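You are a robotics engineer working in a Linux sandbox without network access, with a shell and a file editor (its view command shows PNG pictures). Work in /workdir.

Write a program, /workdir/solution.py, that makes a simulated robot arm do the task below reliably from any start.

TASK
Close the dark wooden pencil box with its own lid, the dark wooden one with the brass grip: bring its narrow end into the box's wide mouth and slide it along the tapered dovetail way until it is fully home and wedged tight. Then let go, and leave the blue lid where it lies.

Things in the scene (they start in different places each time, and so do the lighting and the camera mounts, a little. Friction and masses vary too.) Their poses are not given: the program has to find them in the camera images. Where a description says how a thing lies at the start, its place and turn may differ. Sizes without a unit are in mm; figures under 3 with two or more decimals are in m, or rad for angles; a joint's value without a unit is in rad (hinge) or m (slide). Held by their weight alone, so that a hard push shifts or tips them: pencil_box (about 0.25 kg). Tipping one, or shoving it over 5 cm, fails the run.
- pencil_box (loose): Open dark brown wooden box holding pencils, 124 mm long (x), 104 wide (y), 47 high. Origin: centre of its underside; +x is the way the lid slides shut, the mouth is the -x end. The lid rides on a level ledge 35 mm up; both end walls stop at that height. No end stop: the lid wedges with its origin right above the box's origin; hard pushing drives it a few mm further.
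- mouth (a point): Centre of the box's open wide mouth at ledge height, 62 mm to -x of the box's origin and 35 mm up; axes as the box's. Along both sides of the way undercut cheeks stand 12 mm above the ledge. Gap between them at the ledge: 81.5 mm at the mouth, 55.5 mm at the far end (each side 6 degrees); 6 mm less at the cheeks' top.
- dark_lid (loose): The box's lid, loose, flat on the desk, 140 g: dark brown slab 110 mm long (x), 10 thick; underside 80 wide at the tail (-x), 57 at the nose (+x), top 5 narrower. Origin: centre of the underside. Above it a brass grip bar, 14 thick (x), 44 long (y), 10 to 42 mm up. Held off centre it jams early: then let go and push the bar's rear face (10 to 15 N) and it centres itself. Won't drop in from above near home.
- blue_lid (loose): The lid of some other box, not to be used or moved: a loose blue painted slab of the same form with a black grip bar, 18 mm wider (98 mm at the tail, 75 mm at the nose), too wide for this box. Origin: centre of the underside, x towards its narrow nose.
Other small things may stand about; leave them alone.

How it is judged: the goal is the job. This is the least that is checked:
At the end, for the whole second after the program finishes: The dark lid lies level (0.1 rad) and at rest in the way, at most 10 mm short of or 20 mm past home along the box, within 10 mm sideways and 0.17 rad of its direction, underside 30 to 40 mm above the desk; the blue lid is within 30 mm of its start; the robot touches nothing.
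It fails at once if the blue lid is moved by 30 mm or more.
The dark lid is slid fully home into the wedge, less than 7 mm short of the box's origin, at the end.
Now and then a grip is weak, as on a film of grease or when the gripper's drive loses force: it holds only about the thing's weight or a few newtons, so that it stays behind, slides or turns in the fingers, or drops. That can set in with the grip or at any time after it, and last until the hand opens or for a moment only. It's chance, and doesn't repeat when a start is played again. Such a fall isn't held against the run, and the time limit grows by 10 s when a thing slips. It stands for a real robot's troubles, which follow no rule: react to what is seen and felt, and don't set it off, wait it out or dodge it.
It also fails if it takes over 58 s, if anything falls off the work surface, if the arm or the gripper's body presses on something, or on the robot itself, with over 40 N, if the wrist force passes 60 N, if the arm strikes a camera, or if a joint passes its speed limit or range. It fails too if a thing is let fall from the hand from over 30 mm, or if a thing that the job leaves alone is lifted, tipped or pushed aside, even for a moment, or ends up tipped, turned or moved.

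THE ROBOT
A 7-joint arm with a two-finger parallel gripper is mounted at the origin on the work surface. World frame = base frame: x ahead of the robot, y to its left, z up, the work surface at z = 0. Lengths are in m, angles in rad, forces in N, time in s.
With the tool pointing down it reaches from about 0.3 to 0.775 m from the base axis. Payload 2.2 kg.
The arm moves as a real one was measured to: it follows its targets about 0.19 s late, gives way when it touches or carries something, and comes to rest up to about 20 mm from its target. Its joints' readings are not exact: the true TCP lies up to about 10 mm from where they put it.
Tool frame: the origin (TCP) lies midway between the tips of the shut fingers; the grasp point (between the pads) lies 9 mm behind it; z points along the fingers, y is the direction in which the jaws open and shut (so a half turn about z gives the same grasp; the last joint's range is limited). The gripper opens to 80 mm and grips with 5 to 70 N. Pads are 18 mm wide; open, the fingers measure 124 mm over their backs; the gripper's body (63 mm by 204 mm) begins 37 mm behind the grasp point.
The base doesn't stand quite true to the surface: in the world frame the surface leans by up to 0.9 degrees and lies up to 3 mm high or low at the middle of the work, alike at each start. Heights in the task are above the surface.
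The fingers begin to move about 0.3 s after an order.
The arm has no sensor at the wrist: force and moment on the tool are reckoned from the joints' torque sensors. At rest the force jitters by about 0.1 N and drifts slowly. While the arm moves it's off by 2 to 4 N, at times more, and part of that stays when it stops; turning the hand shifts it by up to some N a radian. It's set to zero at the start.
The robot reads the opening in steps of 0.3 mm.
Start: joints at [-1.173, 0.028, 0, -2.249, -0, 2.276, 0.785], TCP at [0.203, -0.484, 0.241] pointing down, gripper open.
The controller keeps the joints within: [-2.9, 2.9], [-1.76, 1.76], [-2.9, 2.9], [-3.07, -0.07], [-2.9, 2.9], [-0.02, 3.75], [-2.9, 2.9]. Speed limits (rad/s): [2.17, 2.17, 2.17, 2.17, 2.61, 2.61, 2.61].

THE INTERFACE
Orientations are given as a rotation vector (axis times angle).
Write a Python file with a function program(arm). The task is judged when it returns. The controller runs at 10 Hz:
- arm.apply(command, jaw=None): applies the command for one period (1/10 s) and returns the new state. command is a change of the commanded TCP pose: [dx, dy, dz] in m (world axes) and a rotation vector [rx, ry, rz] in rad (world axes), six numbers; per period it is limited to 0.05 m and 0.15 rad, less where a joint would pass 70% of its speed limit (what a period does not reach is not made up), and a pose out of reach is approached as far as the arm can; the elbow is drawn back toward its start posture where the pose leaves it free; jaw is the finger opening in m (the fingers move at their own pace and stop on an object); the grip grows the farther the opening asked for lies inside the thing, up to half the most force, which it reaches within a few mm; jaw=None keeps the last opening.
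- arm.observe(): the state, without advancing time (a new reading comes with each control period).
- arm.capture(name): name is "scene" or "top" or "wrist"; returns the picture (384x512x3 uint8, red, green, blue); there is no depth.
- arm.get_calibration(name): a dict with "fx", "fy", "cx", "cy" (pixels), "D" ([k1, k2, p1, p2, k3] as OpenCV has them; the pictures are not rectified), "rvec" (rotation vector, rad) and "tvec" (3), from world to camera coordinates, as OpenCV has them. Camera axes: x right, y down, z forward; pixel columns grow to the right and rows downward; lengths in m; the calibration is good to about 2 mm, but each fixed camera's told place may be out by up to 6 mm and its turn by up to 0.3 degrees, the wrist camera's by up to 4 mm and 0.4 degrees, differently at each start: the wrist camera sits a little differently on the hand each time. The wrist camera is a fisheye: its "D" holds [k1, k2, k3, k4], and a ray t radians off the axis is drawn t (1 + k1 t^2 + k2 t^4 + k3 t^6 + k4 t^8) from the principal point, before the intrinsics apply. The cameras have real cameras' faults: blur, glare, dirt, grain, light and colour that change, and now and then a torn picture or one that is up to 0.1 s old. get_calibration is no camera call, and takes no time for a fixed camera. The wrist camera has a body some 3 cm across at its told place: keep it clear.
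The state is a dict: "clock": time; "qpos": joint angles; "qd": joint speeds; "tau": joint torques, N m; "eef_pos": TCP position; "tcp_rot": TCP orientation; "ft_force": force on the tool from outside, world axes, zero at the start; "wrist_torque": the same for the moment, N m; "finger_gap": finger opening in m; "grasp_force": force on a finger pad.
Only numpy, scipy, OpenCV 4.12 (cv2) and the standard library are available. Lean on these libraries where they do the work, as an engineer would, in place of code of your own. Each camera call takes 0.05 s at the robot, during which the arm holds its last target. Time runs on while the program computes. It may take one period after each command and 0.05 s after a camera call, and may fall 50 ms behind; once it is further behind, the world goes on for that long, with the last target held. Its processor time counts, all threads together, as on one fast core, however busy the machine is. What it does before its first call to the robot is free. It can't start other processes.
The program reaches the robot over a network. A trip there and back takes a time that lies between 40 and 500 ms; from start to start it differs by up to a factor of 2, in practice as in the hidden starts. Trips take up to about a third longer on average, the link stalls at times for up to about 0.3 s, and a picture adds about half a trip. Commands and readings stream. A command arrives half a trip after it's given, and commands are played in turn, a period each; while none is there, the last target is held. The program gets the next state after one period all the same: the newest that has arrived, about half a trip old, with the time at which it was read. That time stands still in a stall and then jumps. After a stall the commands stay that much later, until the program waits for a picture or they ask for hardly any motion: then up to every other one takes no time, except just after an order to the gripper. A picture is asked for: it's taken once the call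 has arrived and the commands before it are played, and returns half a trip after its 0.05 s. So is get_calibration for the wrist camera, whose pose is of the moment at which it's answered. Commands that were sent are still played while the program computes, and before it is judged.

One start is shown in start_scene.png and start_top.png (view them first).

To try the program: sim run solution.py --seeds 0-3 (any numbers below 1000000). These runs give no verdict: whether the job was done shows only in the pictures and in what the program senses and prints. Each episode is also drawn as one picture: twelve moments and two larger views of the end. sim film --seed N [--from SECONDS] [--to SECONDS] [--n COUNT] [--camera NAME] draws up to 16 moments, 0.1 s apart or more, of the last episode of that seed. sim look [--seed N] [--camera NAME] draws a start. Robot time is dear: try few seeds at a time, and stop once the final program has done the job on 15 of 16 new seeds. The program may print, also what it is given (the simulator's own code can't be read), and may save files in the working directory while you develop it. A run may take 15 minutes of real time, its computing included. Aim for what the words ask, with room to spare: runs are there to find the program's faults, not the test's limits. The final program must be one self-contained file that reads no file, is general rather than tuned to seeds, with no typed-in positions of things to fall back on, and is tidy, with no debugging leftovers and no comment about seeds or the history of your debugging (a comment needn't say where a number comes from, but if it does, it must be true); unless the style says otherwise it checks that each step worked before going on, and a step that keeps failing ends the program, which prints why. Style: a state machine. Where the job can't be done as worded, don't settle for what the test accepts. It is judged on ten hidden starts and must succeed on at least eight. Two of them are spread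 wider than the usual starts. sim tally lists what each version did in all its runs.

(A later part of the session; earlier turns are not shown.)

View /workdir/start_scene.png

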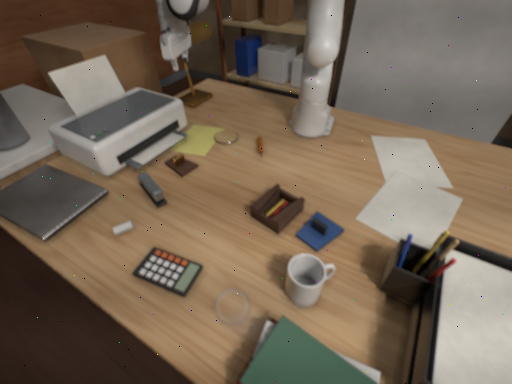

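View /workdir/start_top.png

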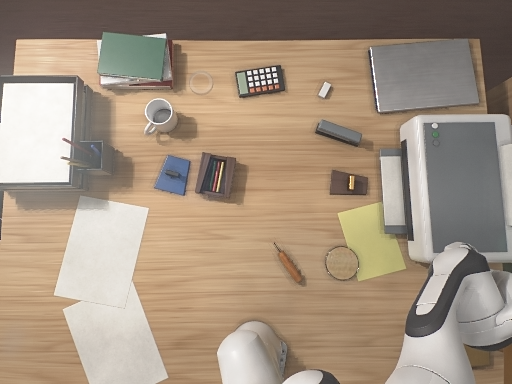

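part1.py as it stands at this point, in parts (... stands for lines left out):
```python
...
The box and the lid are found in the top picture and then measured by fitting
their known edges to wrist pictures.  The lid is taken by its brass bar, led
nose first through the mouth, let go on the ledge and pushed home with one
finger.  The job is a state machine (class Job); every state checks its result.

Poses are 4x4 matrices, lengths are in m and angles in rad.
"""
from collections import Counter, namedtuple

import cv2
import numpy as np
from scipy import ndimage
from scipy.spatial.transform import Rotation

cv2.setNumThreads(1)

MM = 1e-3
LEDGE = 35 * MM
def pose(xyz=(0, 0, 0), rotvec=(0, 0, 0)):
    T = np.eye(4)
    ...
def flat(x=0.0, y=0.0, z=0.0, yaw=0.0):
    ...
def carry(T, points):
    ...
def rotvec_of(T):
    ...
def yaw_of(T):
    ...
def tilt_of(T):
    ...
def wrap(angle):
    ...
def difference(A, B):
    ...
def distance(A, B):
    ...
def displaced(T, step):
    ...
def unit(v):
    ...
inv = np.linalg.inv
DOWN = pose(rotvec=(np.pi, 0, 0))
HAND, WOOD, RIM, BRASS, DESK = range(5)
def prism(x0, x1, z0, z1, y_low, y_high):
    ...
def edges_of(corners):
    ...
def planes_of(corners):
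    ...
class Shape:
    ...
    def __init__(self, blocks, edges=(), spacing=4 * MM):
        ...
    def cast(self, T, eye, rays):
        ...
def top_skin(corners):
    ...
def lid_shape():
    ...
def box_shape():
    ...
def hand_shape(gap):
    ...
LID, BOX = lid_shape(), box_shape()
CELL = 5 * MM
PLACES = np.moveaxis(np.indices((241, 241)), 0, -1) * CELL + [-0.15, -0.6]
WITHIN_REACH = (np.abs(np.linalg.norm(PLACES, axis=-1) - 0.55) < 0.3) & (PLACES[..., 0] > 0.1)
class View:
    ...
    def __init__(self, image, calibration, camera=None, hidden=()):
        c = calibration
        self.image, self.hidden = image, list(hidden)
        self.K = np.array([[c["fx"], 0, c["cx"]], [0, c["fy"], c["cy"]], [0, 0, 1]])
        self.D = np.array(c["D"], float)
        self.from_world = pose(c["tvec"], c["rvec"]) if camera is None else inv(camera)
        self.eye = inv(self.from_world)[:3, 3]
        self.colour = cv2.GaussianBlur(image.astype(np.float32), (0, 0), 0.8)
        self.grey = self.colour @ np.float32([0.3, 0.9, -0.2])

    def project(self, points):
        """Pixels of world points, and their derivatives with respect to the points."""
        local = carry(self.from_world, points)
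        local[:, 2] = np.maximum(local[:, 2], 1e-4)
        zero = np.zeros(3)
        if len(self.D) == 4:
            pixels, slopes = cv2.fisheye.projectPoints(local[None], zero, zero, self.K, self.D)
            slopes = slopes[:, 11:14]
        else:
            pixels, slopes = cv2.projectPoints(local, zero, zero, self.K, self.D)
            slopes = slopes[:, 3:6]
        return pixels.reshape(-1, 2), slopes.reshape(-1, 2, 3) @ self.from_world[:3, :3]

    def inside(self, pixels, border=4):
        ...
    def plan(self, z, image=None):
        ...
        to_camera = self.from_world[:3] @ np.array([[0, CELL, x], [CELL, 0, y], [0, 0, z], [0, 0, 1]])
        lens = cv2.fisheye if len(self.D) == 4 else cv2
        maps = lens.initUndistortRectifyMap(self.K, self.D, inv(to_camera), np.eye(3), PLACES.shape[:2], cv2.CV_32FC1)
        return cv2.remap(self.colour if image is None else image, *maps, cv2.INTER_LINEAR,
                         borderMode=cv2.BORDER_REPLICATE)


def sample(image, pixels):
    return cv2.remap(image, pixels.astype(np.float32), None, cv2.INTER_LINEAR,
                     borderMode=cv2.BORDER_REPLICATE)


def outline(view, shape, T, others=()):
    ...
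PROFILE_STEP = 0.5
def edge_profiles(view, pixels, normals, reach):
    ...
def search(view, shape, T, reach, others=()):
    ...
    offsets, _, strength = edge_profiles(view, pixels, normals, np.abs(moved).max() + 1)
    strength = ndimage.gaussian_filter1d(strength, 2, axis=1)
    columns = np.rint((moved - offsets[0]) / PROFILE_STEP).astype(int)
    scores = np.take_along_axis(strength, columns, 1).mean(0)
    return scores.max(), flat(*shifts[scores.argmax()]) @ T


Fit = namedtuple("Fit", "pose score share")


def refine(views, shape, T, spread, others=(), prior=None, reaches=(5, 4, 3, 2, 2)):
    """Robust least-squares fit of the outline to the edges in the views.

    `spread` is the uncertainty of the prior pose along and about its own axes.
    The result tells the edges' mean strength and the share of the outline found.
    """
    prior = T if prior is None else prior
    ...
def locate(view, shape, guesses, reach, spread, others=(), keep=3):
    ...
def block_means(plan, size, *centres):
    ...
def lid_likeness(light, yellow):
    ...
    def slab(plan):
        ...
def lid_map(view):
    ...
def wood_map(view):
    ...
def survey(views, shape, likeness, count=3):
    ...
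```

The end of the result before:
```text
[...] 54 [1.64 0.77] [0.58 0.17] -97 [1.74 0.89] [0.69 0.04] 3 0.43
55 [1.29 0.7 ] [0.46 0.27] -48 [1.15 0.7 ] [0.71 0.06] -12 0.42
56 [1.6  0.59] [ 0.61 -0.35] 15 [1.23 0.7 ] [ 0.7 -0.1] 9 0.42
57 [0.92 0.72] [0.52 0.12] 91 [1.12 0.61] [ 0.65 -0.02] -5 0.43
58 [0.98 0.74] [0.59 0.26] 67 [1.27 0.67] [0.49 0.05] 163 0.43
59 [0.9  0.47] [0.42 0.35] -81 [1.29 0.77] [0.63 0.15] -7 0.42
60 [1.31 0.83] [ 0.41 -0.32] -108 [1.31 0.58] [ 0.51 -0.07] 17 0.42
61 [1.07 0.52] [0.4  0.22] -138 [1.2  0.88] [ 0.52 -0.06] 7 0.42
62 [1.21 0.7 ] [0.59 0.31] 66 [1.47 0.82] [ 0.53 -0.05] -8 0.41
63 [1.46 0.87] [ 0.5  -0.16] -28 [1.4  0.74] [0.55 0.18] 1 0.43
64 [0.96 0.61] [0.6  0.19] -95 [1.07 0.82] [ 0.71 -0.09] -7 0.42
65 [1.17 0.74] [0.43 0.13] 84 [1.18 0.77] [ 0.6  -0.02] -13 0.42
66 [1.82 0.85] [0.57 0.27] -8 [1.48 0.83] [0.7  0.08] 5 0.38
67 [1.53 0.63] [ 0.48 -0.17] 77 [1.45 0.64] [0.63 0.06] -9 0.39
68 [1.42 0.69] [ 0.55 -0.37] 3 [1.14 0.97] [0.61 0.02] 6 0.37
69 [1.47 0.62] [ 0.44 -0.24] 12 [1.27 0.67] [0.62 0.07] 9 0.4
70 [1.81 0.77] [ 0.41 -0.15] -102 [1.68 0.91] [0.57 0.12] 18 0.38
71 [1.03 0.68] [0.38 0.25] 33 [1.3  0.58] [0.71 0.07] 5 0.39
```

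```bash
cd /workdir; cat > part2.py <<'E'


def raised_points(views, centre, radius=0.24):
    """Points on the edges of tall things around a place, by a stereo sweep over level planes."""
    cell, levels = 3 * MM, np.arange(-10, 170, 7) * MM
    corner, size = centre[:2] - radius, int(2 * radius / cell)
    layers = [np.dstack([np.log(np.maximum(view.grey, 0) + 10), view.clear()]) for view in views]

    def window(plan):
        return cv2.blur(plan, (7, 7))

    agreement = []
    for z in levels:
        plans = []
        for view, layer in zip(views, layers):
            light, clear = cv2.split(view.plan(z, layer, corner, cell, size))
            detail = cv2.GaussianBlur(light, (0, 0), 0.8) - window(light)
            plans.append((detail, np.sqrt(window(detail ** 2) + 0.012 ** 2), window(clear) > 0.99))
        total, pairs = 0, 0
        for (a, a_size, a_clear), (b, b_size, b_clear) in combinations(plans, 2):
            total = total + (a_clear & b_clear) * window(a * b) / (a_size * b_size)
            pairs = pairs + (a_clear & b_clear)
        agreement.append(total / np.maximum(pairs, 3))
    agreement = np.array(agreement)
    best, height = agreement.max(0), levels[agreement.argmax(0)]
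    raised = (best > 0.6) & (best > agreement[levels < 30 * MM].max(0) + 0.2)
    raised &= np.abs(height - ndimage.median_filter(height, 5)) < 10 * MM
    raised = ndimage.binary_opening(raised, np.ones((2, 2)))
    return np.column_stack([np.argwhere(raised) * cell + corner, height[raised]])


# ---------------------------------------------------------------- robot

# Modified Denavit-Hartenberg rows: a, d, alpha in quarter turns.
LINKS = [(0, 0.333, 0), (0, 0, -1), (0, 0.316, 1), (0.0825, 0, 1), (-0.0825, 0.384, -1), (0, 0, 1), (0.088, 0, 1)]
# About how far friction leaves each joint behind its target.
STICTION = np.array([0.006, 0.016, 0.006, 0.020, 0.008, 0.025, 0.020])
TWIST_LIMIT = 2.72


class Blocked(Exception):
    """A guarded move met more force than it may."""


class Dropped(Exception):
    """The fingers closed on nothing while they should hold the lid."""


class Unseen(Exception):
    """A thing is not in the pictures where it was expected."""


def twist(T):
    """Roughly the last joint's angle for a tool pose that points down."""
    return wrap(np.pi / 4 + np.arctan2(T[1, 3], T[0, 3]) - yaw_of(T))


def between(A, B):
    """The straight path from tool pose A to B; it turns the way that the last joint allows."""
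    turn = twist(A) - twist(B) + wrap(np.arctan2(B[1, 3], B[0, 3]) - np.arctan2(A[1, 3], A[0, 3]))
    shift = B[:3, 3] - A[:3, 3]
    lean = rotvec_of(inv(displaced(A, np.r_[shift, 0, 0, turn])) @ B)
    return lambda u: displaced(A, u * np.r_[shift, 0, 0, turn]) @ pose(rotvec=u * lean)


def at_height(T, z):
    return flat(z=z - T[2, 3]) @ T


class Robot:
    """Smooth, friction-compensated moves, and pictures with their cameras."""

    def __init__(self, arm):
        self.arm = arm
        self.lens = arm.get_calibration("wrist")
        self.state = arm.observe()
        self.mount = inv(pose(self.lens["tvec"], self.lens["rvec"]) @ self.tool)
        self.goal = self.tool
        self.heading = np.zeros(7)
        self.lead = np.zeros(6)
        self.held_width = None

    @property
    def tool(self):
        return pose(self.state["eef_pos"], self.state["tcp_rot"])

    @property
    def force(self):
        return np.array(self.state["ft_force"])

    @property
    def gap(self):
        return self.state["finger_gap"]

    def jacobian(self):
        T, columns = np.eye(4), []
        for (a, d, alpha), q in zip(LINKS, self.state["qpos"]):
            T = T @ pose((a, 0, 0), (alpha * np.pi / 2, 0, 0)) @ flat(z=d, yaw=q)
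            columns.append(np.r_[np.cross(T[:3, 2], self.state["eef_pos"] - T[:3, 3]), T[:3, 2]])
        return np.array(columns).T

    def step(self, goal, jaw=None):
        """One period toward a goal; each joint's target leads it by the joint's stiction."""
        J, change = self.jacobian(), difference(goal, self.goal)
        self.heading = np.clip(self.heading + np.linalg.pinv(J) @ change / 0.002, -1, 1)
        lead = J @ (STICTION * self.heading)
        self.state = self.arm.apply(change + lead - self.lead, jaw)
        self.goal, self.lead = goal, lead
        if self.held_width and self.gap < self.held_width / 2:
            raise Dropped("the lid slipped out of the fingers")

    def wait(self, periods, jaw=None):
        for _ in range(periods):
            self.step(self.goal, jaw)

    def settle(self):
        """Wait until fresh readings show the tool at rest."""
        self.wait(2)
        for _ in range(12):
            before, then = self.tool, self.state["clock"]
            self.wait(1)
            moved, elapsed = difference(self.tool, before), self.state["clock"] - then
            if np.linalg.norm(moved * [1, 1, 1, 0.1, 0.1, 0.1]) < 6 * MM * elapsed:
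                return

    def follow(self, path, speed=0.35, jaw=None, guard=None):
        """Run along path(0..1) at up to `speed`; raise Blocked if the force changes by over `guard`."""
        poses = [path(u) for u in np.linspace(0, 1, 7)]
        legs = np.array([difference(b, a) for a, b in zip(poses, poses[1:])])
        length, angle = (np.linalg.norm(part, axis=1).sum() for part in (legs[:, :3], legs[:, 3:]))
        seconds = max(1.5 * length / speed, 1.5 * angle / 1.35, np.sqrt(6 * length / 0.9), np.sqrt(angle), 0.2)
        start = self.force
        for u in np.linspace(0, 1, int(np.ceil(10 * seconds)) + 1)[1:]:
            self.step(path(u * u * (3 - 2 * u)), jaw)
            if guard and np.linalg.norm(self.force - start) > guard:
                raise Blocked("the hand met an obstacle")

    def move(self, goal, **options):
        self.follow(between(self.goal, goal), **options)

    def anchor(self):
        """Count further moves from where the tool has come to rest. Not for use under load."""
        self.goal = self.tool

    def reach(self, goal, within=3 * MM, **options):
        """Move through free space and trim what is left of the error."""
        for _ in range(3):
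            self.anchor()
            self.move(goal, **options)
            self.settle()
            if np.abs(difference(goal, self.tool) * [1, 1, 1, 0.1, 0.1, 0.07]).max() < within:
                return

    def set_jaw(self, opening):
        """Order an opening and wait until the fingers are there or have stopped on something."""
        self.wait(4, opening)
        for _ in range(20):
            before, then = self.gap, self.state["clock"]
            self.wait(1)
            stopped = self.state["clock"] > then and abs(self.gap - before) < 0.4 * MM
            if abs(self.gap - opening) < 2 * MM or (stopped and opening < self.gap and self.state["grasp_force"] > 1):
                return

    def release(self, opening):
        self.held_width = None
        self.set_jaw(opening)

    def look(self, name="wrist"):
        image = self.arm.capture(name)
        self.state = self.arm.observe()
        hand = [(hand_shape(self.gap), self.tool)]
        if name == "wrist":
            return View(image, self.lens, self.tool @ self.mount, hand)
        return View(image, self.arm.get_calibration(name), hidden=hand)


# ---------------------------------------------------------------- the job

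OPEN, AJAR, PUSHING = 80 * MM, 50 * MM, 34 * MM
BAR_THICKNESS, BAR_LENGTH = 14 * MM, 44 * MM
GRIP_HEIGHT = 19 * MM
# Turns of the hand over the lid: jaws across the bar's thickness, or across its length.
ACROSS, ENDWISE = (np.pi / 2, -np.pi / 2), (0.0, np.pi)
# Stations of the held lid: short of home, above the ledge, sideways error with which it may go on.
STATIONS = np.array([(128, 6, 5), (60, 3, 4), (24, 0, 4)]) * MM
HOME_TOLERANCE = 3 * MM
WEDGE_FORCE = 13.0

# Uncertainties along and about a thing's own axes.
ON_DESK = [20 * MM, 20 * MM, 10 * MM, 0.015, 0.015, 0.2]
ANYHOW = [20 * MM, 20 * MM, 10 * MM, 0.2, 0.2, 0.2]
IN_WAY = [20 * MM, 4 * MM, 0.5 * MM, 0.005, 0.005, 0.03]


def grip_on(lid, turn):
    return lid @ flat(z=GRIP_HEIGHT, yaw=turn) @ DOWN


def resting(lid):
    """The lid's pose raised or lowered until its lowest corner is on the desk."""
    return flat(z=-carry(lid, LID.points)[:, 2].min()) @ lid


def strikes(points, tool, margin=10 * MM):
    """How many of the points the gripper's body or its camera would meet on the way down to a pose."""
    x, y, z = carry(inv(tool), points).T
    body = (np.abs(x) < 32 * MM + margin) & (np.abs(y) < 102 * MM + margin) & (z < -46 * MM + margin)
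    camera = (np.hypot(x - 75 * MM, y + 19 * MM) < 25 * MM + margin) & (z < -75 * MM + margin)
    return np.count_nonzero(body | camera)


class Job:
    """The state machine. Each state is a method that returns the next one, or None when done."""

    MOST_VISITS = 5

    def __init__(self, arm):
        self.robot = Robot(arm)
        self.top = None
        self.box = self.lid = None
        self.box_places = []
        self.obstacles = np.empty((0, 3))
        self.turn = None
        self.in_hand = None

    def run(self):
        state, visits, trouble = self.find_things, Counter(), "no progress"
        while state:
            visits[state.__name__] += 1
            if visits[state.__name__] > self.MOST_VISITS:
                print(f"Giving up: '{state.__name__}' keeps failing ({trouble}).")
                return
            try:
                state = state()
            except (Blocked, Dropped, Unseen) as error:
                trouble = f"{state.__name__}: {error}"
                print(f"{self.robot.state['clock']:.1f} s, {trouble}")
                state = self.remedy(state, error)

    def remedy(self, state, error):
        """The state that deals with a failed one."""
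        if state in (self.find_things, self.inspect_box):
            return self.inspect_box if self.box_places else self.find_things
        if state in (self.inspect_lid, self.search_lid):
            return self.search_lid
        if self.robot.held_width and not isinstance(error, Dropped):
            return self.withdraw if state == self.slide else self.put_down
        return self.back_off

    # ---- measurements and plans

    def seen(self, shape, guesses, reach, spread, others=(), view=None, least=0.55):
        """A shape's pose in a wrist picture, and that picture; a poor one is taken again."""
        for _ in range(2):
            view = view or self.robot.look()
            fit = locate(view, shape, guesses, reach, spread, others)[0]
            if fit.share >= least:
                return fit.pose, view
            view = None
        raise Unseen(f"the {'lid' if shape is LID else 'box'} is not where it was expected")

    def see_loose_lid(self, reach):
        """Measure the lid where it lies: flat on the desk, or else on the box or leaning on something."""
        view, others = self.robot.look(), [(BOX, self.box)]
        level = flat(*self.lid[:2, 3], yaw=yaw_of(self.lid))
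        guesses = [level @ flat(yaw=yaw) for yaw in np.arange(0, 2 * np.pi, np.pi / 14)]
        fit = locate(view, LID, guesses, reach, ON_DESK, others)[0]
        if fit.share < 0.8 or distance(fit.pose, self.box) < 0.11:
            tilts = [(0, pitch, 0) for pitch in (-0.6, -0.45, -0.3, 0.3)] + [(-0.3, 0, 0), (0.3, 0, 0)]
            turned = [level @ flat(yaw=yaw) for yaw in (-0.3, -0.15, 0, 0.15, 0.3)]
            guesses = [resting(T @ pose(rotvec=tilt)) for T in turned for tilt in tilts]
            guesses += [at_height(T, self.box[2, 3] + LEDGE) for T in turned]
            other = locate(view, LID, guesses, reach, ANYHOW, others, keep=5)[0]
            fit = other if other.score > 1.1 * fit.score else fit
        if fit.share < 0.55:
            raise Unseen("the lid is not where it was expected")
        self.lid = fit.pose
        return view

    def see_held_lid(self, others=()):
        """Measure the lid in the fingers, where it can only slide and turn about the jaws' axis."""
        tool, pads = self.robot.tool, flat(z=-9 * MM)
        guesses = [tool @ flat(z=sag * MM) @ pads @ pose(rotvec=(0, swing, 0)) @ inv(pads) @ self.in_hand
                   for sag in (0, 7, 14) for swing in (0, -0.2, 0.2)]
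        tilts = [0.06, 0.01] if self.turn in ACROSS else [0.01, 0.06]
        self.lid, view = self.seen(LID, guesses, 8 * MM, [5 * MM] * 3 + tilts + [0.02], others)
        self.in_hand = inv(self.robot.tool) @ self.lid
        return view

    def see_box(self, view=None):
        guesses = [self.box @ flat(yaw=yaw) for yaw in (0, -0.1, 0.1)]
        spread = [10 * MM, 10 * MM, 4 * MM, 0.006, 0.006, 0.1]
        self.box, view = self.seen(BOX, guesses, 16 * MM, spread, [(LID, self.lid)], view, least=0.4)
        return view

    def see_lid_in_way(self):
        view = self.see_box()
        guess = self.box @ flat(self.offset()[0], 0, LEDGE)
        self.lid, view = self.seen(LID, [guess], 14 * MM, IN_WAY, [(BOX, self.box)], view, least=0.4)
        self.see_box(view)

    def offset(self):
        """Where the lid is from home, in the box's axes."""
        return carry(inv(self.box), self.lid[:3, 3]) - [0, 0, LEDGE]

    def in_way(self):
        (x, y, z), relative = self.offset(), inv(self.box) @ self.lid
        return (-60 * MM < x < 15 * MM and abs(y) < 8 * MM and abs(z) < 6 * MM
                and tilt_of(relative) < 0.12 and abs(yaw_of(relative)) < 0.15)

    def station(self, index):
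        short, above, _ = STATIONS[index]
        return self.box @ flat(-short, 0, LEDGE + above)

    def can_insert(self, turn):
        return turn in ACROSS and all(abs(twist(grip_on(self.station(i), turn))) < TWIST_LIMIT for i in (0, -1))

    def choose_turn(self):
        """The grasp that clears the obstacles, needs no regrasp and turns the wrist least, in that order."""
        def cost(turn):
            grip = grip_on(self.lid, turn)
            turning = abs(twist(grip) - twist(self.robot.tool)) + abs(twist(grip) - twist(grip_on(self.station(0), turn)))
            return strikes(self.obstacles, grip) + 12 * (not self.can_insert(turn)) + turning

        return min((t for t in ACROSS + ENDWISE if abs(twist(grip_on(self.lid, t))) < TWIST_LIMIT), key=cost)

    def swing_to(self, lid):
        """Carry the lid around the box, and over what stands in the way, to above the given pose."""
        robot, centre = self.robot, self.box[:2, 3]
        end = lid @ inv(self.in_hand)
        a, b = (complex(*(T[:2, 3] - centre)) for T in (robot.goal, end))

        def place(u):
            spoke = a * (b / a) ** u
            return centre + [spoke.real, spoke.imag]

        route = np.array([place(u) for u in np.linspace(0, 1, 20)])
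        near = np.linalg.norm(self.obstacles[:, None, :2] - route, axis=2).min(1) < 0.115
        heights = np.sort(self.obstacles[near, 2])
        height = max(0.08, min(heights[-8] + 0.04, 0.16) if len(heights) >= 8 else 0)
        if height > robot.goal[2, 3] + 15 * MM:
            robot.move(at_height(robot.goal, height))
        straight = between(robot.goal, at_height(end, height))

        def path(u):
            T = straight(u)
            T[:2, 3] = place(u)
            return T

        robot.follow(path, speed=0.3)

    def free_place(self):
        """A lid pose, lined up with the box, on the barest desk near the front of its mouth."""
        light = np.log(self.top.plan(0)[..., 1] + 10)
        clutter = block_means(ndimage.gaussian_gradient_magnitude(light, 1) ** 2, (150, 150), (0, 0))[0]
        places = [self.box @ flat(-x, y) for x in (0.14, 0.17) for y in (0, -0.04, 0.04, -0.08, 0.08)]

        def cost(T):
            cell = tuple(np.rint((T[:2, 3] - PLACES[0, 0]) / CELL).astype(int))
            return np.sqrt(clutter[cell]) + 0.05 * distance(T, places[0]) + max(0, 0.33 - np.hypot(*T[:2, 3]))

        return min(places, key=cost)

    # ---- states

    def find_things(self):
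        views = self.top, _ = self.robot.look("top"), self.robot.look("scene")
        lids = survey(views, LID, lid_map(self.top))
        if not lids:
            raise Unseen("no dark lid on the desk")
        self.lid = lids[0].pose
        boxes = survey(views, BOX, np.mean([wood_map(view) for view in views], 0))
        self.box_places = [fit.pose for fit in boxes if distance(fit.pose, self.lid) > 0.07]
        if not self.box_places:
            raise Unseen("no pencil box on the desk")
        return self.inspect_box

    def inspect_box(self):
        """Confirm the box from close by, and tell its mouth from its far end."""
        box = self.box_places.pop(0)
        yaw = np.arctan2(box[1, 3], box[0, 3])
        self.robot.move(flat(*box[:2, 3], 0.14, yaw) @ flat(-0.07) @ DOWN, speed=0.45)
        self.robot.settle()
        guesses = [box @ flat(yaw=yaw) for yaw in np.arange(0, 2 * np.pi, np.pi / 14)]
        self.box, _ = self.seen(BOX, guesses, 36 * MM, ON_DESK, least=0.5)
        return self.inspect_lid

    def inspect_lid(self):
        """Measure the lid and what stands around it from two places, and choose the grasp."""
        robot = self.robot

        def overhead(z):
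            return flat(*self.lid[:2, 3], z, yaw_of(self.lid) + self.choose_turn()) @ DOWN

        inward = flat(*(-0.06 * unit(self.lid[:2, 3] * [1, 2])))
        robot.move(inward @ overhead(0.17), speed=0.45, jaw=OPEN)
        robot.settle()
        first = self.see_loose_lid(50 * MM)
        if self.in_way():
            return self.straddle
        robot.move(overhead(0.13))
        robot.settle()
        second = self.see_loose_lid(12 * MM)
        points = raised_points([self.top, first, second], self.lid[:3, 3])
        self.obstacles = points[np.linalg.norm(points[:, :2] - self.lid[:2, 3], axis=1) > 50 * MM]
        self.turn = self.choose_turn()
        return self.grasp

    def grasp(self):
        robot, grip = self.robot, grip_on(self.lid, self.turn)
        opening, width = (AJAR, BAR_THICKNESS) if self.turn in ACROSS else (OPEN, BAR_LENGTH)
        if abs(twist(grip) - twist(robot.goal)) > 0.3:
            robot.move(at_height(grip, robot.goal[2, 3]))
        robot.move(grip @ flat(z=-45 * MM), jaw=opening)
        robot.settle()
        spread = ON_DESK if tilt_of(self.lid) < 0.08 else ANYHOW
        self.lid, _ = self.seen(LID, [self.lid], 10 * MM, spread, [(BOX, self.box)])
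        robot.reach(grip_on(self.lid, self.turn), speed=0.08, guard=12)
        robot.set_jaw(0)
        if abs(robot.gap - width) > 4 * MM:
            raise Dropped("the fingers did not close on the bar")
        robot.held_width = width
        self.in_hand = inv(grip_on(np.eye(4), self.turn))
        self.in_hand[[0, 2], 3] = (inv(robot.tool) @ self.lid)[[0, 2], 3]
        return self.lift

    def lift(self):
        """Raise the lid and see that it came along as it was gripped."""
        robot, gripped = self.robot, self.in_hand
        robot.move(flat(z=55 * MM) @ robot.goal, speed=0.12, guard=20)
        robot.settle()
        self.see_held_lid([(BOX, self.box)])
        slip = difference(self.in_hand, gripped)
        if slip[2] > 7 * MM or np.linalg.norm(slip[3:]) > 0.15:
            raise Unseen("the lid has moved in the fingers")
        # The bar is midway between the jaws, so what offset is seen there is the camera mount's.
        recentre = flat(y=-self.in_hand[1, 3])
        robot.mount, self.in_hand = recentre @ robot.mount, recentre @ self.in_hand
        return self.bring if self.can_insert(self.turn) else self.relocate

    def relocate(self):
        """Take the lid to where it can be gripped in a way that suits the box."""
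        self.swing_to(self.free_place())
        self.robot.settle()
        self.see_held_lid([(BOX, self.box)])
        return self.put_down

    def put_down(self):
        robot = self.robot
        lid = robot.tool @ self.in_hand
        self.lid = flat(*lid[:2, 3], self.box[2, 3], yaw_of(lid))
        robot.move(flat(z=12 * MM) @ self.lid @ inv(self.in_hand), speed=0.12)
        with suppress(Blocked):
            robot.move(flat(z=-18 * MM) @ robot.goal, speed=0.04, guard=6)
        robot.release(OPEN)
        self.lid = robot.tool @ self.in_hand
        robot.move(flat(z=55 * MM) @ robot.goal)
        robot.settle()
        self.see_loose_lid(16 * MM)
        self.turn = self.choose_turn()
        return self.grasp

    def bring(self):
        """Carry the lid to in front of the mouth."""
        before_mouth = self.station(0) @ flat(-8 * MM, 0, 6 * MM)
        self.swing_to(before_mouth)
        self.robot.move(before_mouth @ inv(self.in_hand), speed=0.15)
        self.robot.settle()
        return self.slide

    def slide(self):
        """Lead the nose through the mouth and along the way, station by station, by sight."""
        self.see_box(self.see_held_lid([(BOX, self.box)]))
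        for index, (short, above, sideways) in enumerate(STATIONS):
            for _ in range(3):
                self.robot.anchor()
                self.robot.move(self.station(index) @ inv(self.in_hand), speed=0.07, guard=12)
                self.robot.settle()
                before = self.box
                self.see_box(self.see_held_lid([(BOX, self.box)]))
                if distance(self.box, before) > 10 * MM:
                    raise Blocked("the lid is pushing the box along")
                x, y, z = self.offset()
                if abs(x + short) < 8 * MM and abs(y) < sideways and abs(z - above) < 3 * MM:
                    break
            else:
                raise Blocked("the lid does not line up with the way")
        self.robot.release(PUSHING)
        return self.push

    def withdraw(self):
        """Take the held lid back out of the way for another try."""
        robot = self.robot
        depth = carry(inv(self.station(0)), (robot.tool @ self.in_hand)[:3, 3])[0]
        robot.move(flat(*(-(depth + 15 * MM) * self.box[:3, 0])) @ robot.goal, speed=0.1)
        robot.move(flat(z=15 * MM) @ robot.goal)
        robot.settle()
        self.see_box(self.see_held_lid([(BOX, self.box)]))
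        return self.slide

    def straddle(self):
        """Lower the open fingers before and behind the bar of a lid that lies in the way."""
        robot = self.robot
        self.see_lid_in_way()
        self.turn = min(ACROSS, key=lambda t: (not self.can_insert(t), abs(twist(grip_on(self.lid, t)) - twist(robot.tool))))
        grip = grip_on(self.lid, self.turn)
        robot.move(grip @ flat(z=-45 * MM), jaw=AJAR)
        robot.settle()
        robot.reach(grip, speed=0.08, guard=12)
        return self.push

    def push(self):
        """Push the bar's rear face until the lid is home and so tight that the box comes along."""
        robot = self.robot
        self.see_lid_in_way()
        robot.anchor()
        start, unloaded = self.box, robot.force
        for overtravel in np.array([4, 8, 12, 16]) * MM:
            play = (robot.gap - BAR_THICKNESS) / 2
            with suppress(Blocked):
                robot.move(grip_on(start @ flat(play + overtravel, 0, LEDGE), self.turn), speed=0.035, guard=WEDGE_FORCE)
            robot.settle()
            self.see_lid_in_way()
            shove = carry(inv(start), self.box[:3, 3])[0]
            tight = shove > 1.5 * MM or (unloaded - robot.force) @ start[:3, 0] > 10
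            if tight and (self.offset()[0] > -HOME_TOLERANCE or shove > 8 * MM):
                return self.let_go
        raise Blocked("the lid does not wedge")

    def let_go(self):
        robot = self.robot
        robot.move(flat(*(-8 * MM * self.box[:3, 0])) @ robot.goal, jaw=OPEN)
        robot.wait(3)
        robot.move(flat(z=60 * MM) @ robot.goal, speed=0.15)
        robot.settle()
        return self.verify

    def verify(self):
        self.see_lid_in_way()
        short = -self.offset()[0]
        if not self.in_way() or short > HOME_TOLERANCE:
            raise Unseen(f"the lid is not home ({short / MM:.0f} mm short)")
        print(f"Done: the lid is wedged {abs(short) / MM:.1f} mm {'short of' if short > 0 else 'past'} the box's origin.")
        return None

    def back_off(self):
        """Open the hand and rise, to look for the lid where it was last."""
        robot = self.robot
        if robot.held_width:
            self.lid = robot.tool @ self.in_hand
        robot.release(AJAR)
        robot.move(at_height(robot.goal, max(robot.goal[2, 3], 0.12)))
        return self.inspect_lid

    def search_lid(self):
        """Draw the arm out of the top camera's sight and find the lid anew."""
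        robot = self.robot
        side = -1.0 if self.lid[1, 3] > 0 else 1.0
        robot.move(at_height(robot.goal, 0.24))
        robot.move(flat(yaw=side) @ flat(0.36, 0, 0.26) @ DOWN, speed=0.45)
        views = self.top, _ = robot.look("top"), robot.look("scene")
        lids = survey(views, LID, lid_map(self.top))
        if not lids:
            raise Unseen("no dark lid on the desk")
        self.lid = lids[0].pose
        return self.inspect_lid


def program(arm):
    Job(arm).run()
E
python3 - <<'E'
s=open('part1.py').read()
a=s.index('    def plan(');b=s.index('def sample(')
s=s[:a]+'''    def plan(self, z, image=None, corner=PLACES[0, 0], cell=CELL, size=len(PLACES)):
        """The picture, or another of its size, as a plan of the level z."""
        to_camera = self.from_world[:3] @ np.array([[0, cell, corner[0]], [cell, 0, corner[1]], [0, 0, z], [0, 0, 1]])
        lens = cv2.fisheye if self.fisheye else cv2
        maps = lens.initUndistortRectifyMap(self.K, self.D, inv(to_camera), np.eye(3), (size, size), cv2.CV_32FC1)
        return cv2.remap(self.colour if image is None else image, *maps, cv2.INTER_LINEAR,
                         borderMode=cv2.BORDER_REPLICATE)

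    def clear(self):
        """1 where the picture shows the scene, 0 at its border and where the wrist camera sees the hand."""
        rows, columns = self.grey.shape
        clear = np.ones((rows // 4, columns // 4), np.float32)
        if self.fisheye:
            pixels = np.argwhere(clear)[None, :, ::-1] * 4.0 + 1.5
            rays = np.insert(cv2.fisheye.undistortPoints(pixels, self.K, self.D)[0], 2, 1, axis=1)
            shape, T = self.hidden[0]
            free = np.isinf(shape.cast(T, self.eye, unit(rays) @ self.from_world[:3, :3])[0])
            clear *= (free & (np.linalg.norm(rays, axis=1) < 8)).reshape(clear.shape)
        clear[[0, -1]] = clear[:, [0, -1]] = 0
        return cv2.resize(cv2.erode(clear, None), (columns, rows))


'''+s[b:]
s=s.replace('''        if len(self.D) == 4:''','''        if self.fisheye:''').replace('''        self.from_world = ''','''        self.fisheye = len(self.D) == 4
        self.from_world = ''')
s=s.replace('namedtuple\n\nimport','namedtuple\nfrom contextlib import suppress\nfrom itertools import combinations\n\nimport')
open('solution.py','w').write(s+open('part2.py').read())
E
cat > dbg_tail.py <<'E'

import pickle as _p, time as _t
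np.set_printoptions(precision=1,suppress=True,linewidth=200)
_L=dict(steps=[],views=[],fits=[],clouds=[]);_J=[None]
def _wrap(cls,name,after=None,before=None):
    f=getattr(cls,name)
    def g(self,*a,**k):
        if before: before(self,*a,**k)
        r=f(self,*a,**k)
        if after: after(self,r,*a,**k)
        return r
    g.__name__=name;setattr(cls,name,g)
_wrap(Robot,'step',lambda s,r,*a,**k:_L['steps'].append((s.goal,s.lead,s.heading,s.state,_L.get('st'))))
def _lk(s,v,name='wrist'):
    v.id=len(_L['views']);_L['views'].append(dict(im=v.image,cal=s.lens if name=='wrist' else s.arm.get_calibration(name),cam=inv(v.from_world),tool=s.tool,gap=s.gap,t=s.state['clock'],st=_L.get('st'),name=name))
_wrap(Robot,'look',_lk)
_wrap(Robot,'settle',lambda s,r:V and print('      settle %.1f'%s.state['clock'],difference(s.tool,s.goal)*1e3,'F',s.force,'gap %.1f g %.0f'%(s.gap*1e3,s.state['grasp_force'])))
_loc=locate
def locate(view,shape,guesses,reach,spread,others=(),keep=3):
    r=_loc(view,shape,guesses,reach,spread,others,keep);f=r[0]
    if view.fisheye:
        _L['fits'].append((view.id,shape is LID,guesses,reach,spread,[T for _,T in others],tuple(f)))
        if V: print('      v%d'%view.id,'lid' if shape is LID else 'box',f.pose[:3,3]*1e3,f.pose[:2,2]*1e3,'yaw %.3f sc %.2f sh %.2f'%(yaw_of(f.pose),f.score,f.share))
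    return r
_rp=raised_points
def raised_points(views,c):
    t=_t.process_time();r=_rp(views,c);_L['clouds'].append(([v.id for v in views],c,r,_J[0].lid));print('    cloud',len(r),[strikes(r,grip_on(_J[0].lid,t)) for t in ACROSS+ENDWISE],'%.2f'%(_t.process_time()-t));return r
def _st(n):
    def b(s):
        _J[0]=s;_L['st']=n;print('%.1f'%s.robot.state['clock'],n,'' if s.turn is None else 'turn %.1f'%s.turn,end='\n' if V or n in('slide','push','verify') else '; ')
    return b
for n in 'find_things inspect_box inspect_lid grasp lift relocate put_down bring slide withdraw straddle push let_go verify back_off search_lid'.split(): _wrap(Job,n,before=_st(n))
_wrap(Job,'see_box',lambda s,r,*a,**k:a and print('    off',s.offset()*1e3,rotvec_of(inv(s.box)@s.lid)*1e3,'box',s.box[:3,3]*1e3,'hand',(inv(s.robot.tool)@s.lid)[:3,3]*1e3,'F',s.robot.force@s.box[:3,:3],'sh %.2f %.2f'%(_L['fits'][-2][-1][2],_L['fits'][-1][-1][2])))
_prog=program
def program(arm):
    import os
    try: _prog(arm)
    finally:
        k='d/r%03d.pkl'%sum(f.startswith('r') for f in os.listdir('d')) if not NAME else 'd/%s.pkl'%NAME
        _p.dump(_L,open(k,'wb'))
E
cat > run.sh <<'E'
#!/bin/bash
# run.sh verbose seeds...
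V=$1; shift
for s in "$@"; do (cat solution.py; echo "V=$V;NAME='e$s'"; cat dbg_tail.py $EXTRA) > dbg.py; sim run dbg.py --seeds $s | grep -v '^1 run\|printed:' | sed 's/(forces smoothed.*limit)//'; done
E
chmod +x run.sh; ./run.sh 1 0
```

```text
seed 0: ran (49.24 s, 1.61 s of it while the program computed)
  peaks : {'wrist_N': 3.97, 'joint_speed': 0.7}
    0.0 find_things 
    0.4 inspect_box 
          settle 4.0 [ -0.8   4.4  -7.1  13.1  -0.7 -15. ] F [-8.  -2.8 -0.7] gap 80.5 g 0
          v2 box [718.1  64.9   4.7] [-2.2 12.7] yaw -0.327 sc 0.38 sh 0.78
    4.1 inspect_lid 
          settle 6.7 [ -5.6  -2.7  -8.5  36.3  63.2 -11.4] F [ -4.5 -10.6  -0.7] gap 80.0 g 0
          v3 lid [ 487.2 -270.2    0.1] [3.  5.6] yaw 0.130 sc 0.50 sh 0.79
          v3 lid [ 487.3 -270.9    0.9] [-3.6 99.3] yaw 0.132 sc 0.56 sh 0.90
          settle 8.5 [ 2.6 -7.8 -1.1 24.4 31.1 -9.1] F [ -5.  -11.5   0.1] gap 80.0 g 0
          v4 lid [ 486.4 -270.3   -0.6] [2.2 3.2] yaw 0.128 sc 0.50 sh 0.85
        cloud 161 [np.int64(11), np.int64(11), np.int64(11), np.int64(11)] 0.08
    8.7 grasp turn 1.6
          settle 9.9 [-10.5   5.8 -15.7  45.2  66.1  -3.3] F [ -4.1 -12.5   0.5] gap 50.1 g 0
          v5 lid [ 488.  -267.    -0.9] [5.4 4.9] yaw 0.135 sc 0.49 sh 0.90
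          settle 11.2 [-0.7  0.8  0.6  3.7  1.8 -3.2] F [ -5.4 -11.9  -1.8] gap 50.1 g 0
    12.2 lift turn 1.6
          settle 13.6 [ 5.1 -3.5  6.2 -7.7 -1.4 -1. ] F [ -6.  -11.2  -2.1] gap 13.9 g 35
          v6 lid [ 493.8 -269.5   60.6] [ 6.3 16.6] yaw 0.136 sc 0.51 sh 0.95
    13.7 bring turn 1.6
          settle 16.6 [ 14.6  -5.6  12.7 -26.4 -15.8   0.3] F [-6.4 -9.2 -2.5] gap 13.9 g 35
    16.6 slide turn 1.6
          v7 lid [604.1 102.5  63.2] [-3.4 78.5] yaw -0.324 sc 0.54 sh 0.97
          v7 box [718.9  67.7   4.4] [-4.3  8.3] yaw -0.318 sc 0.33 sh 0.70
        off [-119.6   -3.4   24.5] [-67.  -21.4  -6.5] box [718.9  67.7   4.4] hand [ 0.4 -0.3 19.4] F [ -3.5 -10.6  -3.1] sh 0.97 0.70
          settle 17.7 [-12.7  -1.9 -16.3 -14.5  38.7   3.7] F [ -8.  -10.9  -4.2] gap 13.9 g 35
          v8 lid [583.9 106.1  28.6] [36.  29.7] yaw -0.316 sc 0.45 sh 0.92
          v8 box [718.3  69.2   5.1] [-5.   6.2] yaw -0.319 sc 0.28 sh 0.54
        off [-139.1   -7.1  -10.6] [-35.1  31.6   3.6] box [718.3  69.2   5.1] hand [ 0.2 -0.2 19.1] F [ -4.7 -12.2  -4.1] sh 0.92 0.54
          settle 18.8 [ 22.3   3.9  29.    8.7 -64.6  -1.6] F [-7.5 -8.9 -4. ] gap 13.9 g 35
          v9 lid [618.5 113.3  68.6] [-84.2 -44.4] yaw -0.321 sc 0.53 sh 0.97
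          v9 box [717.9  68.7   5.1] [-6.2  4.5] yaw -0.329 sc 0.37 sh 0.76
        off [-108.     9.9   29.3] [ 71.3 -58.5   9.8] box [717.9  68.7   5.1] hand [-1.1 -2.1 24.6] F [ -3.5 -11.   -3.9] sh 0.97 0.76
          settle 20.0 [-29.5  -3.  -34.8   7.   80.3  -3.5] F [-6.8 -9.4 -1.5] gap 13.9 g 35
          v10 lid [568.2 107.7  16.3] [74.4  5.4] yaw -0.334 sc 0.48 sh 0.95
          v10 box [718.5  69.3   5.1] [-6.3  2. ] yaw -0.318 sc 0.31 sh 0.58
        off [-154.7  -10.5  -22.7] [-29.   75.5 -15.1] box [718.5  69.3   5.1] hand [ 0.7  0.2 18.7] F [ -3.5 -10.5  -1.4] sh 0.95 0.58
    20.1 s, slide: the lid does not line up with the way
    20.1 withdraw turn 1.6
          settle 21.4 [-15.6  -6.3 -20.5   0.3  49.   -7.8] F [-7.3 -9.1 -1.2] gap 13.9 g 35
          v11 lid [592.9 100.9  45. ] [55.4 44.3] yaw -0.335 sc 0.53 sh 0.98
          v11 box [718.1  68.4   4.3] [-6.5 -0.5] yaw -0.323 sc 0.34 sh 0.65
        off [-128.9   -8.7    6.4] [-62.4  44.2 -11.4] box [718.1  68.4   4.3] hand [ 0.3 -0.2 19.1] F [ -4.1 -10.2  -1.6] sh 0.98 0.65
    21.5 slide turn 1.6
          v12 lid [592.9 100.9  45.2] [56.7 47.8] yaw -0.335 sc 0.53 sh 0.98
          v12 box [718.4  68.4   4.5] [-6.9 -1.9] yaw -0.321 sc 0.34 sh 0.62
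        off [-129.1   -8.6    6.5] [-67.6  44.3 -12.4] box [718.4  68.4   4.5] hand [ 0.3 -0.1 18.9] F [ -3.8 -10.4  -1.9] sh 0.98 0.62
          settle 22.6 [  6.5   4.9   5.2  -6.9 -17.6   5. ] F [-6.3 -9.  -2.9] gap 13.9 g 35
          v13 lid [601.6 113.   44.9] [-37.4 -32.9] yaw -0.318 sc 0.51 sh 0.98
          v13 box [717.9  69.3   5.1] [-7.2 -4.1] yaw -0.322 sc 0.33 sh 0.66
        off [-124.     4.8    5.5] [ 36.9 -19.6   4.5] box [717.9  69.3   5.1] hand [-1.1 -1.8 24.2] F [ -3.  -10.6  -3.2] sh 0.98 0.66
          settle 24.7 [-7.2 -4.8 -4.1  7.6  8.1 -5.9] F [-7.4 -9.2 -1.5] gap 13.9 g 35
          v14 lid [651.5  82.8  34. ] [-10.1 -41.9] yaw -0.334 sc 0.51 sh 0.97
          v14 box [717.2  67.4   5.3] [-7.3 -3.4] yaw -0.325 sc 0.35 sh 0.72
        off [-66.9  -6.2  -5.9] [37.4  9.9 -9.8] box [717.2  67.4   5.3] hand [-2.5 -3.4 28.8] F [ -4.5 -11.2  -1.5] sh 0.97 0.72
          settle 26.0 [-1.1  4.7 -0.2 11.4  3.7  1.9] F [ -6.8 -10.1  -0.8] gap 13.9 g 35
          v15 lid [659.1  91.6  43.3] [ -4.1 -15.9] yaw -0.325 sc 0.53 sh 0.97
          v15 box [719.   69.7   5.6] [-7.7 -3.8] yaw -0.350 sc 0.31 sh 0.60
        off [-63.5   0.3   3.1] [10.2  7.5 24.8] box [719.   69.7   5.6] hand [-2.3 -3.3 28.3] F [ -2.9 -11.6  -0.6] sh 0.97 0.60
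          settle 27.5 [ 0.7 -5.9  1.8 -5.7 -3.1 -9.9] F [-6.4 -8.8 -1.1] gap 13.9 g 35
          v16 lid [694.4  69.6  37. ] [-18.8 -16.6] yaw -0.372 sc 0.52 sh 0.92
          v16 box [718.6  68.2   5.1] [-8.3 -3.7] yaw -0.345 sc 0.28 sh 0.57
        off [-23.1  -6.7  -2.9] [ 15.8  -5.3 -27.1] box [718.6  68.2   5.1] hand [-5.  -5.1 33.6] F [ -3.3 -10.4  -1.2] sh 0.92 0.57
          settle 28.7 [-1.5  4.8 -2.5 -8.   1.8 15.7] F [ -5.7 -10.2  -2.3] gap 13.9 g 35
          v17 lid [694.7  81.   38.3] [-8.1  0.6] yaw -0.334 sc 0.54 sh 0.96
          v17 box [720.9  79.    5.4] [-9.  -3.4] yaw -0.310 sc 0.30 sh 0.58
        off [-25.3  -6.   -1.9] [ -4.   -0.4 -23.8] box [720.9  79.    5.4] hand [-4.5 -4.9 32.8] F [ -2.4 -11.3  -2.1] sh 0.96 0.58
    29.0 s, slide: the lid is pushing the box along
    29.0 withdraw turn 1.6
          settle 31.8 [ 0.3  7.3 -2.1 -2.1 10.2 11.1] F [-6.8 -9.7 -1.6] gap 13.9 g 35
          v18 lid [585.1 121.4  55.1] [6.2 0.6] yaw -0.322 sc 0.54 sh 0.98
          v18 box [723.2  83.2   4.5] [-10.3  -5.1] yaw -0.311 sc 0.35 sh 0.73
        off [-142.8   -5.5   16.8] [-10.5  13.9 -11.6] box [723.2  83.2   4.5] hand [-2.2 -3.7 29.7] F [ -2.8 -11.   -1.5] sh 0.98 0.73
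    32.1 slide turn 1.6
          v19 lid [585.3 121.4  55.8] [10.   8.3] yaw -0.318 sc 0.54 sh 0.96
          v19 box [723.3  83.2   4.5] [-11.6  -6.2] yaw -0.311 sc 0.35 sh 0.73
        off [-142.6   -5.3   17.7] [-20.4  16.1  -7.3] box [723.3  83.2   4.5] hand [-2.1 -3.4 29. ] F [ -2.8 -11.1  -1.5] sh 0.96 0.73
          settle 33.3 [  6.8  -0.    7.   -3.6 -27.8  -3.4] F [-6.7 -9.2 -1.5] gap 13.9 g 35
          v20 lid [609.1 122.1  51.6] [-39.4  -2.7] yaw -0.316 sc 0.54 sh 0.98
          v20 box [722.8  83.5   5.1] [-12.4  -7.3] yaw -0.313 sc 0.36 sh 0.72
        off [-119.6    2.2   12.5] [  4.  -27.2  -3.1] box [722.8  83.5   5.1] hand [-2.2 -3.5 29.1] F [ -3.2 -10.5  -1. ] sh 0.98 0.72
          settle 34.2 [-19.3  -5.3 -23.9 -20.2  55.6   3. ] F [-6.5 -9.6 -1.8] gap 13.9 g 35
          v21 lid [579.9 116.7  21.8] [45.1 17. ] yaw -0.309 sc 0.39 sh 0.77
          v21 box [723.   84.2   4.8] [-12.4  -8.7] yaw -0.310 sc 0.31 sh 0.62
        off [-146.1  -12.5  -16.6] [-41.9  46.9   1.5] box [723.   84.2   4.8] hand [-2.1 -3.2 28.6] F [ -2.9 -11.3  -1.7] sh 0.77 0.62
          settle 35.4 [ 31.    7.1  38.3  18.7 -86.    0.9] F [ -7.  -10.2  -3.2] gap 13.9 g 35
          v22 lid [634.  130.8  83.3] [-97.6 -26.1] yaw -0.313 sc 0.54 sh 0.95
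          v22 box [722.4  82.8   5.7] [-12.8  -8.7] yaw -0.314 sc 0.35 sh 0.63
        off [-98.2  19.4  43.4] [ 42.6 -75.5   3.3] box [722.4  82.8   5.7] hand [-1.9 -3.3 28. ] F [ -3.6 -12.1  -3.1] sh 0.95 0.63
    35.6 s, slide: the lid does not line up with the way
    35.6 withdraw turn 1.6
          settle 37.2 [ 11.5   8.5  16.9  14.1 -30.   13.2] F [-5.9 -9.8 -2.7] gap 13.9 g 35
          v23 lid [569.1 145.4  73.9] [-43.3 -35.7] yaw -0.298 sc 0.56 sh 0.96
          v23 box [723.8  83.7   3.9] [-12.8  -9.2] yaw -0.313 sc 0.36 sh 0.73
        off [-165.5   12.    36.4] [ 34.5 -21.2  15. ] box [723.8  83.7   3.9] hand [-2.4 -3.8 30.1] F [ -2.5 -12.   -2.3] sh 0.96 0.73
    37.3 slide turn 1.6
          v24 lid [569.7 145.7  75.9] [-38.1 -24.2] yaw -0.298 sc 0.55 sh 0.94
          v24 box [724.1  83.8   4.1] [-13.2  -9.6] yaw -0.314 sc 0.36 sh 0.72
        off [-165.3   12.1   38.1] [ 21.4 -19.4  16.9] box [724.1  83.8   4.1] hand [-1.9 -3.2 28.1] F [ -2.1 -12.1  -2.1] sh 0.94 0.72
          settle 39.0 [  2.8 -10.    1.3   1.  -11.7 -22.3] F [-6.2 -8.8 -2.7] gap 13.9 g 35
          v25 lid [604.4 112.6  42.7] [-29.3 -27.6] yaw -0.339 sc 0.52 sh 0.98
          v25 box [722.7  83.6   4.5] [-14.7 -10.1] yaw -0.311 sc 0.35 sh 0.73
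        off [-121.1   -8.     4.6] [ 21.3  -8.2 -28.6] box [722.7  83.6   4.5] hand [-2.6 -3.9 30.8] F [-3.8 -9.8 -2.4] sh 0.98 0.73
          settle 40.0 [ 4.3  7.8  4.  14.5 -9.   3.2] F [-6.1 -8.9 -2.1] gap 13.9 g 35
          v26 lid [605.  130.5  48.8] [-22.2 -21.8] yaw -0.308 sc 0.54 sh 0.98
          v26 box [722.8  83.4   5. ] [-14.6 -10.2] yaw -0.314 sc 0.39 sh 0.68
        off [-126.1    9.    10. ] [13.4 -3.6  6. ] box [722.8  83.4   5. ] hand [-2.4 -3.8 30.2] F [ -3.3 -10.4  -2.1] sh 0.98 0.68
          settle 40.9 [-5.4 -2.4 -4.2 -4.8 17.7  3. ] F [-7.8 -8.1 -1.9] gap 13.9 g 35
          v27 lid [594.7 120.1  40.9] [ 4.9 -1.2] yaw -0.311 sc 0.52 sh 0.98
          v27 box [722.8  83.8   4.8] [-14.5 -11. ] yaw -0.312 sc 0.38 sh 0.71
        off [-132.7   -4.2    2.6] [-15.3  15.5   1.2] box [722.8  83.8   4.8] hand [-2.3 -3.6 29.7] F [ -4.8 -10.2  -1.5] sh 0.98 0.71
    41.1 s, slide: the lid does not line up with the way
    41.1 withdraw turn 1.6
          settle 42.3 [-4.9 -2.8 -4.7 -7.2 19.9  5.5] F [ -6.1 -10.4  -3.5] gap 13.9 g 35
          v28 lid [584.8 122.7  55.3] [9.2 6.5] yaw -0.306 sc 0.54 sh 0.98
          v28 box [723.   83.4   4.1] [-14.9 -12.1] yaw -0.310 sc 0.35 sh 0.71
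        off [-143.1   -3.8   17.8] [-25.1  17.4   3.6] box [723.   83.4   4.1] hand [-2.1 -3.5 29.2] F [ -2.8 -11.8  -2.5] sh 0.98 0.71
    42.4 slide turn 1.6
          v29 lid [584.9 122.8  55.9] [11.3 11.5] yaw -0.306 sc 0.54 sh 0.96
          v29 box [723.4  83.5   4.4] [-16.1 -12.5] yaw -0.309 sc 0.35 sh 0.73
        off [-143.3   -3.9   18.2] [-31.1  18.8   2.8] box [723.4  83.5   4.4] hand [-2.  -3.3 28.5] F [ -2.7 -11.9  -2.4] sh 0.96 0.73
          settle 43.7 [  6.6   1.4   7.1  -8.2 -28.7  -0.3] F [-7.7 -9.  -2.2] gap 13.9 g 35
          v30 lid [608.8 123.6  51.7] [-44.5  -4.6] yaw -0.310 sc 0.54 sh 0.98
          v30 box [722.9  83.9   4.9] [-16.2 -12.7] yaw -0.312 sc 0.38 sh 0.73
        off [-120.2    3.5   13.1] [  1.  -29.3   2.2] box [722.9  83.9   4.9] hand [-1.9 -3.1 28.1] F [ -4.6 -10.9  -2.2] sh 0.98 0.73
          settle 44.7 [-19.4  -5.3 -24.2 -16.3  56.5  -0.4] F [-7.4 -9.5 -1.5] gap 13.9 g 35
          v31 lid [583.2 119.3  28.3] [42.3  5.5] yaw -0.312 sc 0.41 sh 0.85
          v31 box [723.5  84.3   4.2] [-16.4 -12.9] yaw -0.307 sc 0.31 sh 0.64
        off [-144.    -8.6   -9. ] [-35.4  50.3  -4.7] box [723.5  84.3   4.2] hand [ 0.7 -0.2 20.1] F [ -3.7 -11.3  -1. ] sh 0.85 0.64
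          settle 45.9 [ 32.8   7.4  40.4  20.8 -87.1   0.6] F [-6.9 -8.8 -2.4] gap 13.9 g 35
          v32 lid [634.8 129.9  84.1] [-86.1  15.3] yaw -0.304 sc 0.51 sh 0.92
          v32 box [722.5  82.9   5.2] [-16.7 -11.9] yaw -0.307 sc 0.37 sh 0.69
        off [-96.9  19.6  44.9] [ -5.  -74.5   4.1] box [722.5  82.9   5.2] hand [ 0.3 -0.7 20.2] F [ -3.8 -10.5  -2.2] sh 0.92 0.69
    46.0 s, slide: the lid does not line up with the way
    46.0 withdraw turn 1.6
          settle 47.6 [ 11.4   8.8  17.   15.5 -30.1  13.9] F [ -6.5 -10.1  -2.8] gap 13.9 g 35
          v33 lid [567.6 144.8  74.9] [-25.2  35. ] yaw -0.290 sc 0.57 sh 0.98
          v33 box [723.8  84.3   3.7] [-16.3 -12.4] yaw -0.312 sc 0.35 sh 0.72
        off [-166.4   10.8   38. ] [-42.7 -22.5  22.3] box [723.8  84.3   3.7] hand [ 0.1 -0.5 19.8] F [ -3.3 -11.9  -2.6] sh 0.98 0.72
    Giving up: 'slide' keeps failing (slide: the lid does not line up with the way).
seed 0 drawn, picture: /workdir/pics/film_22_0.png
```

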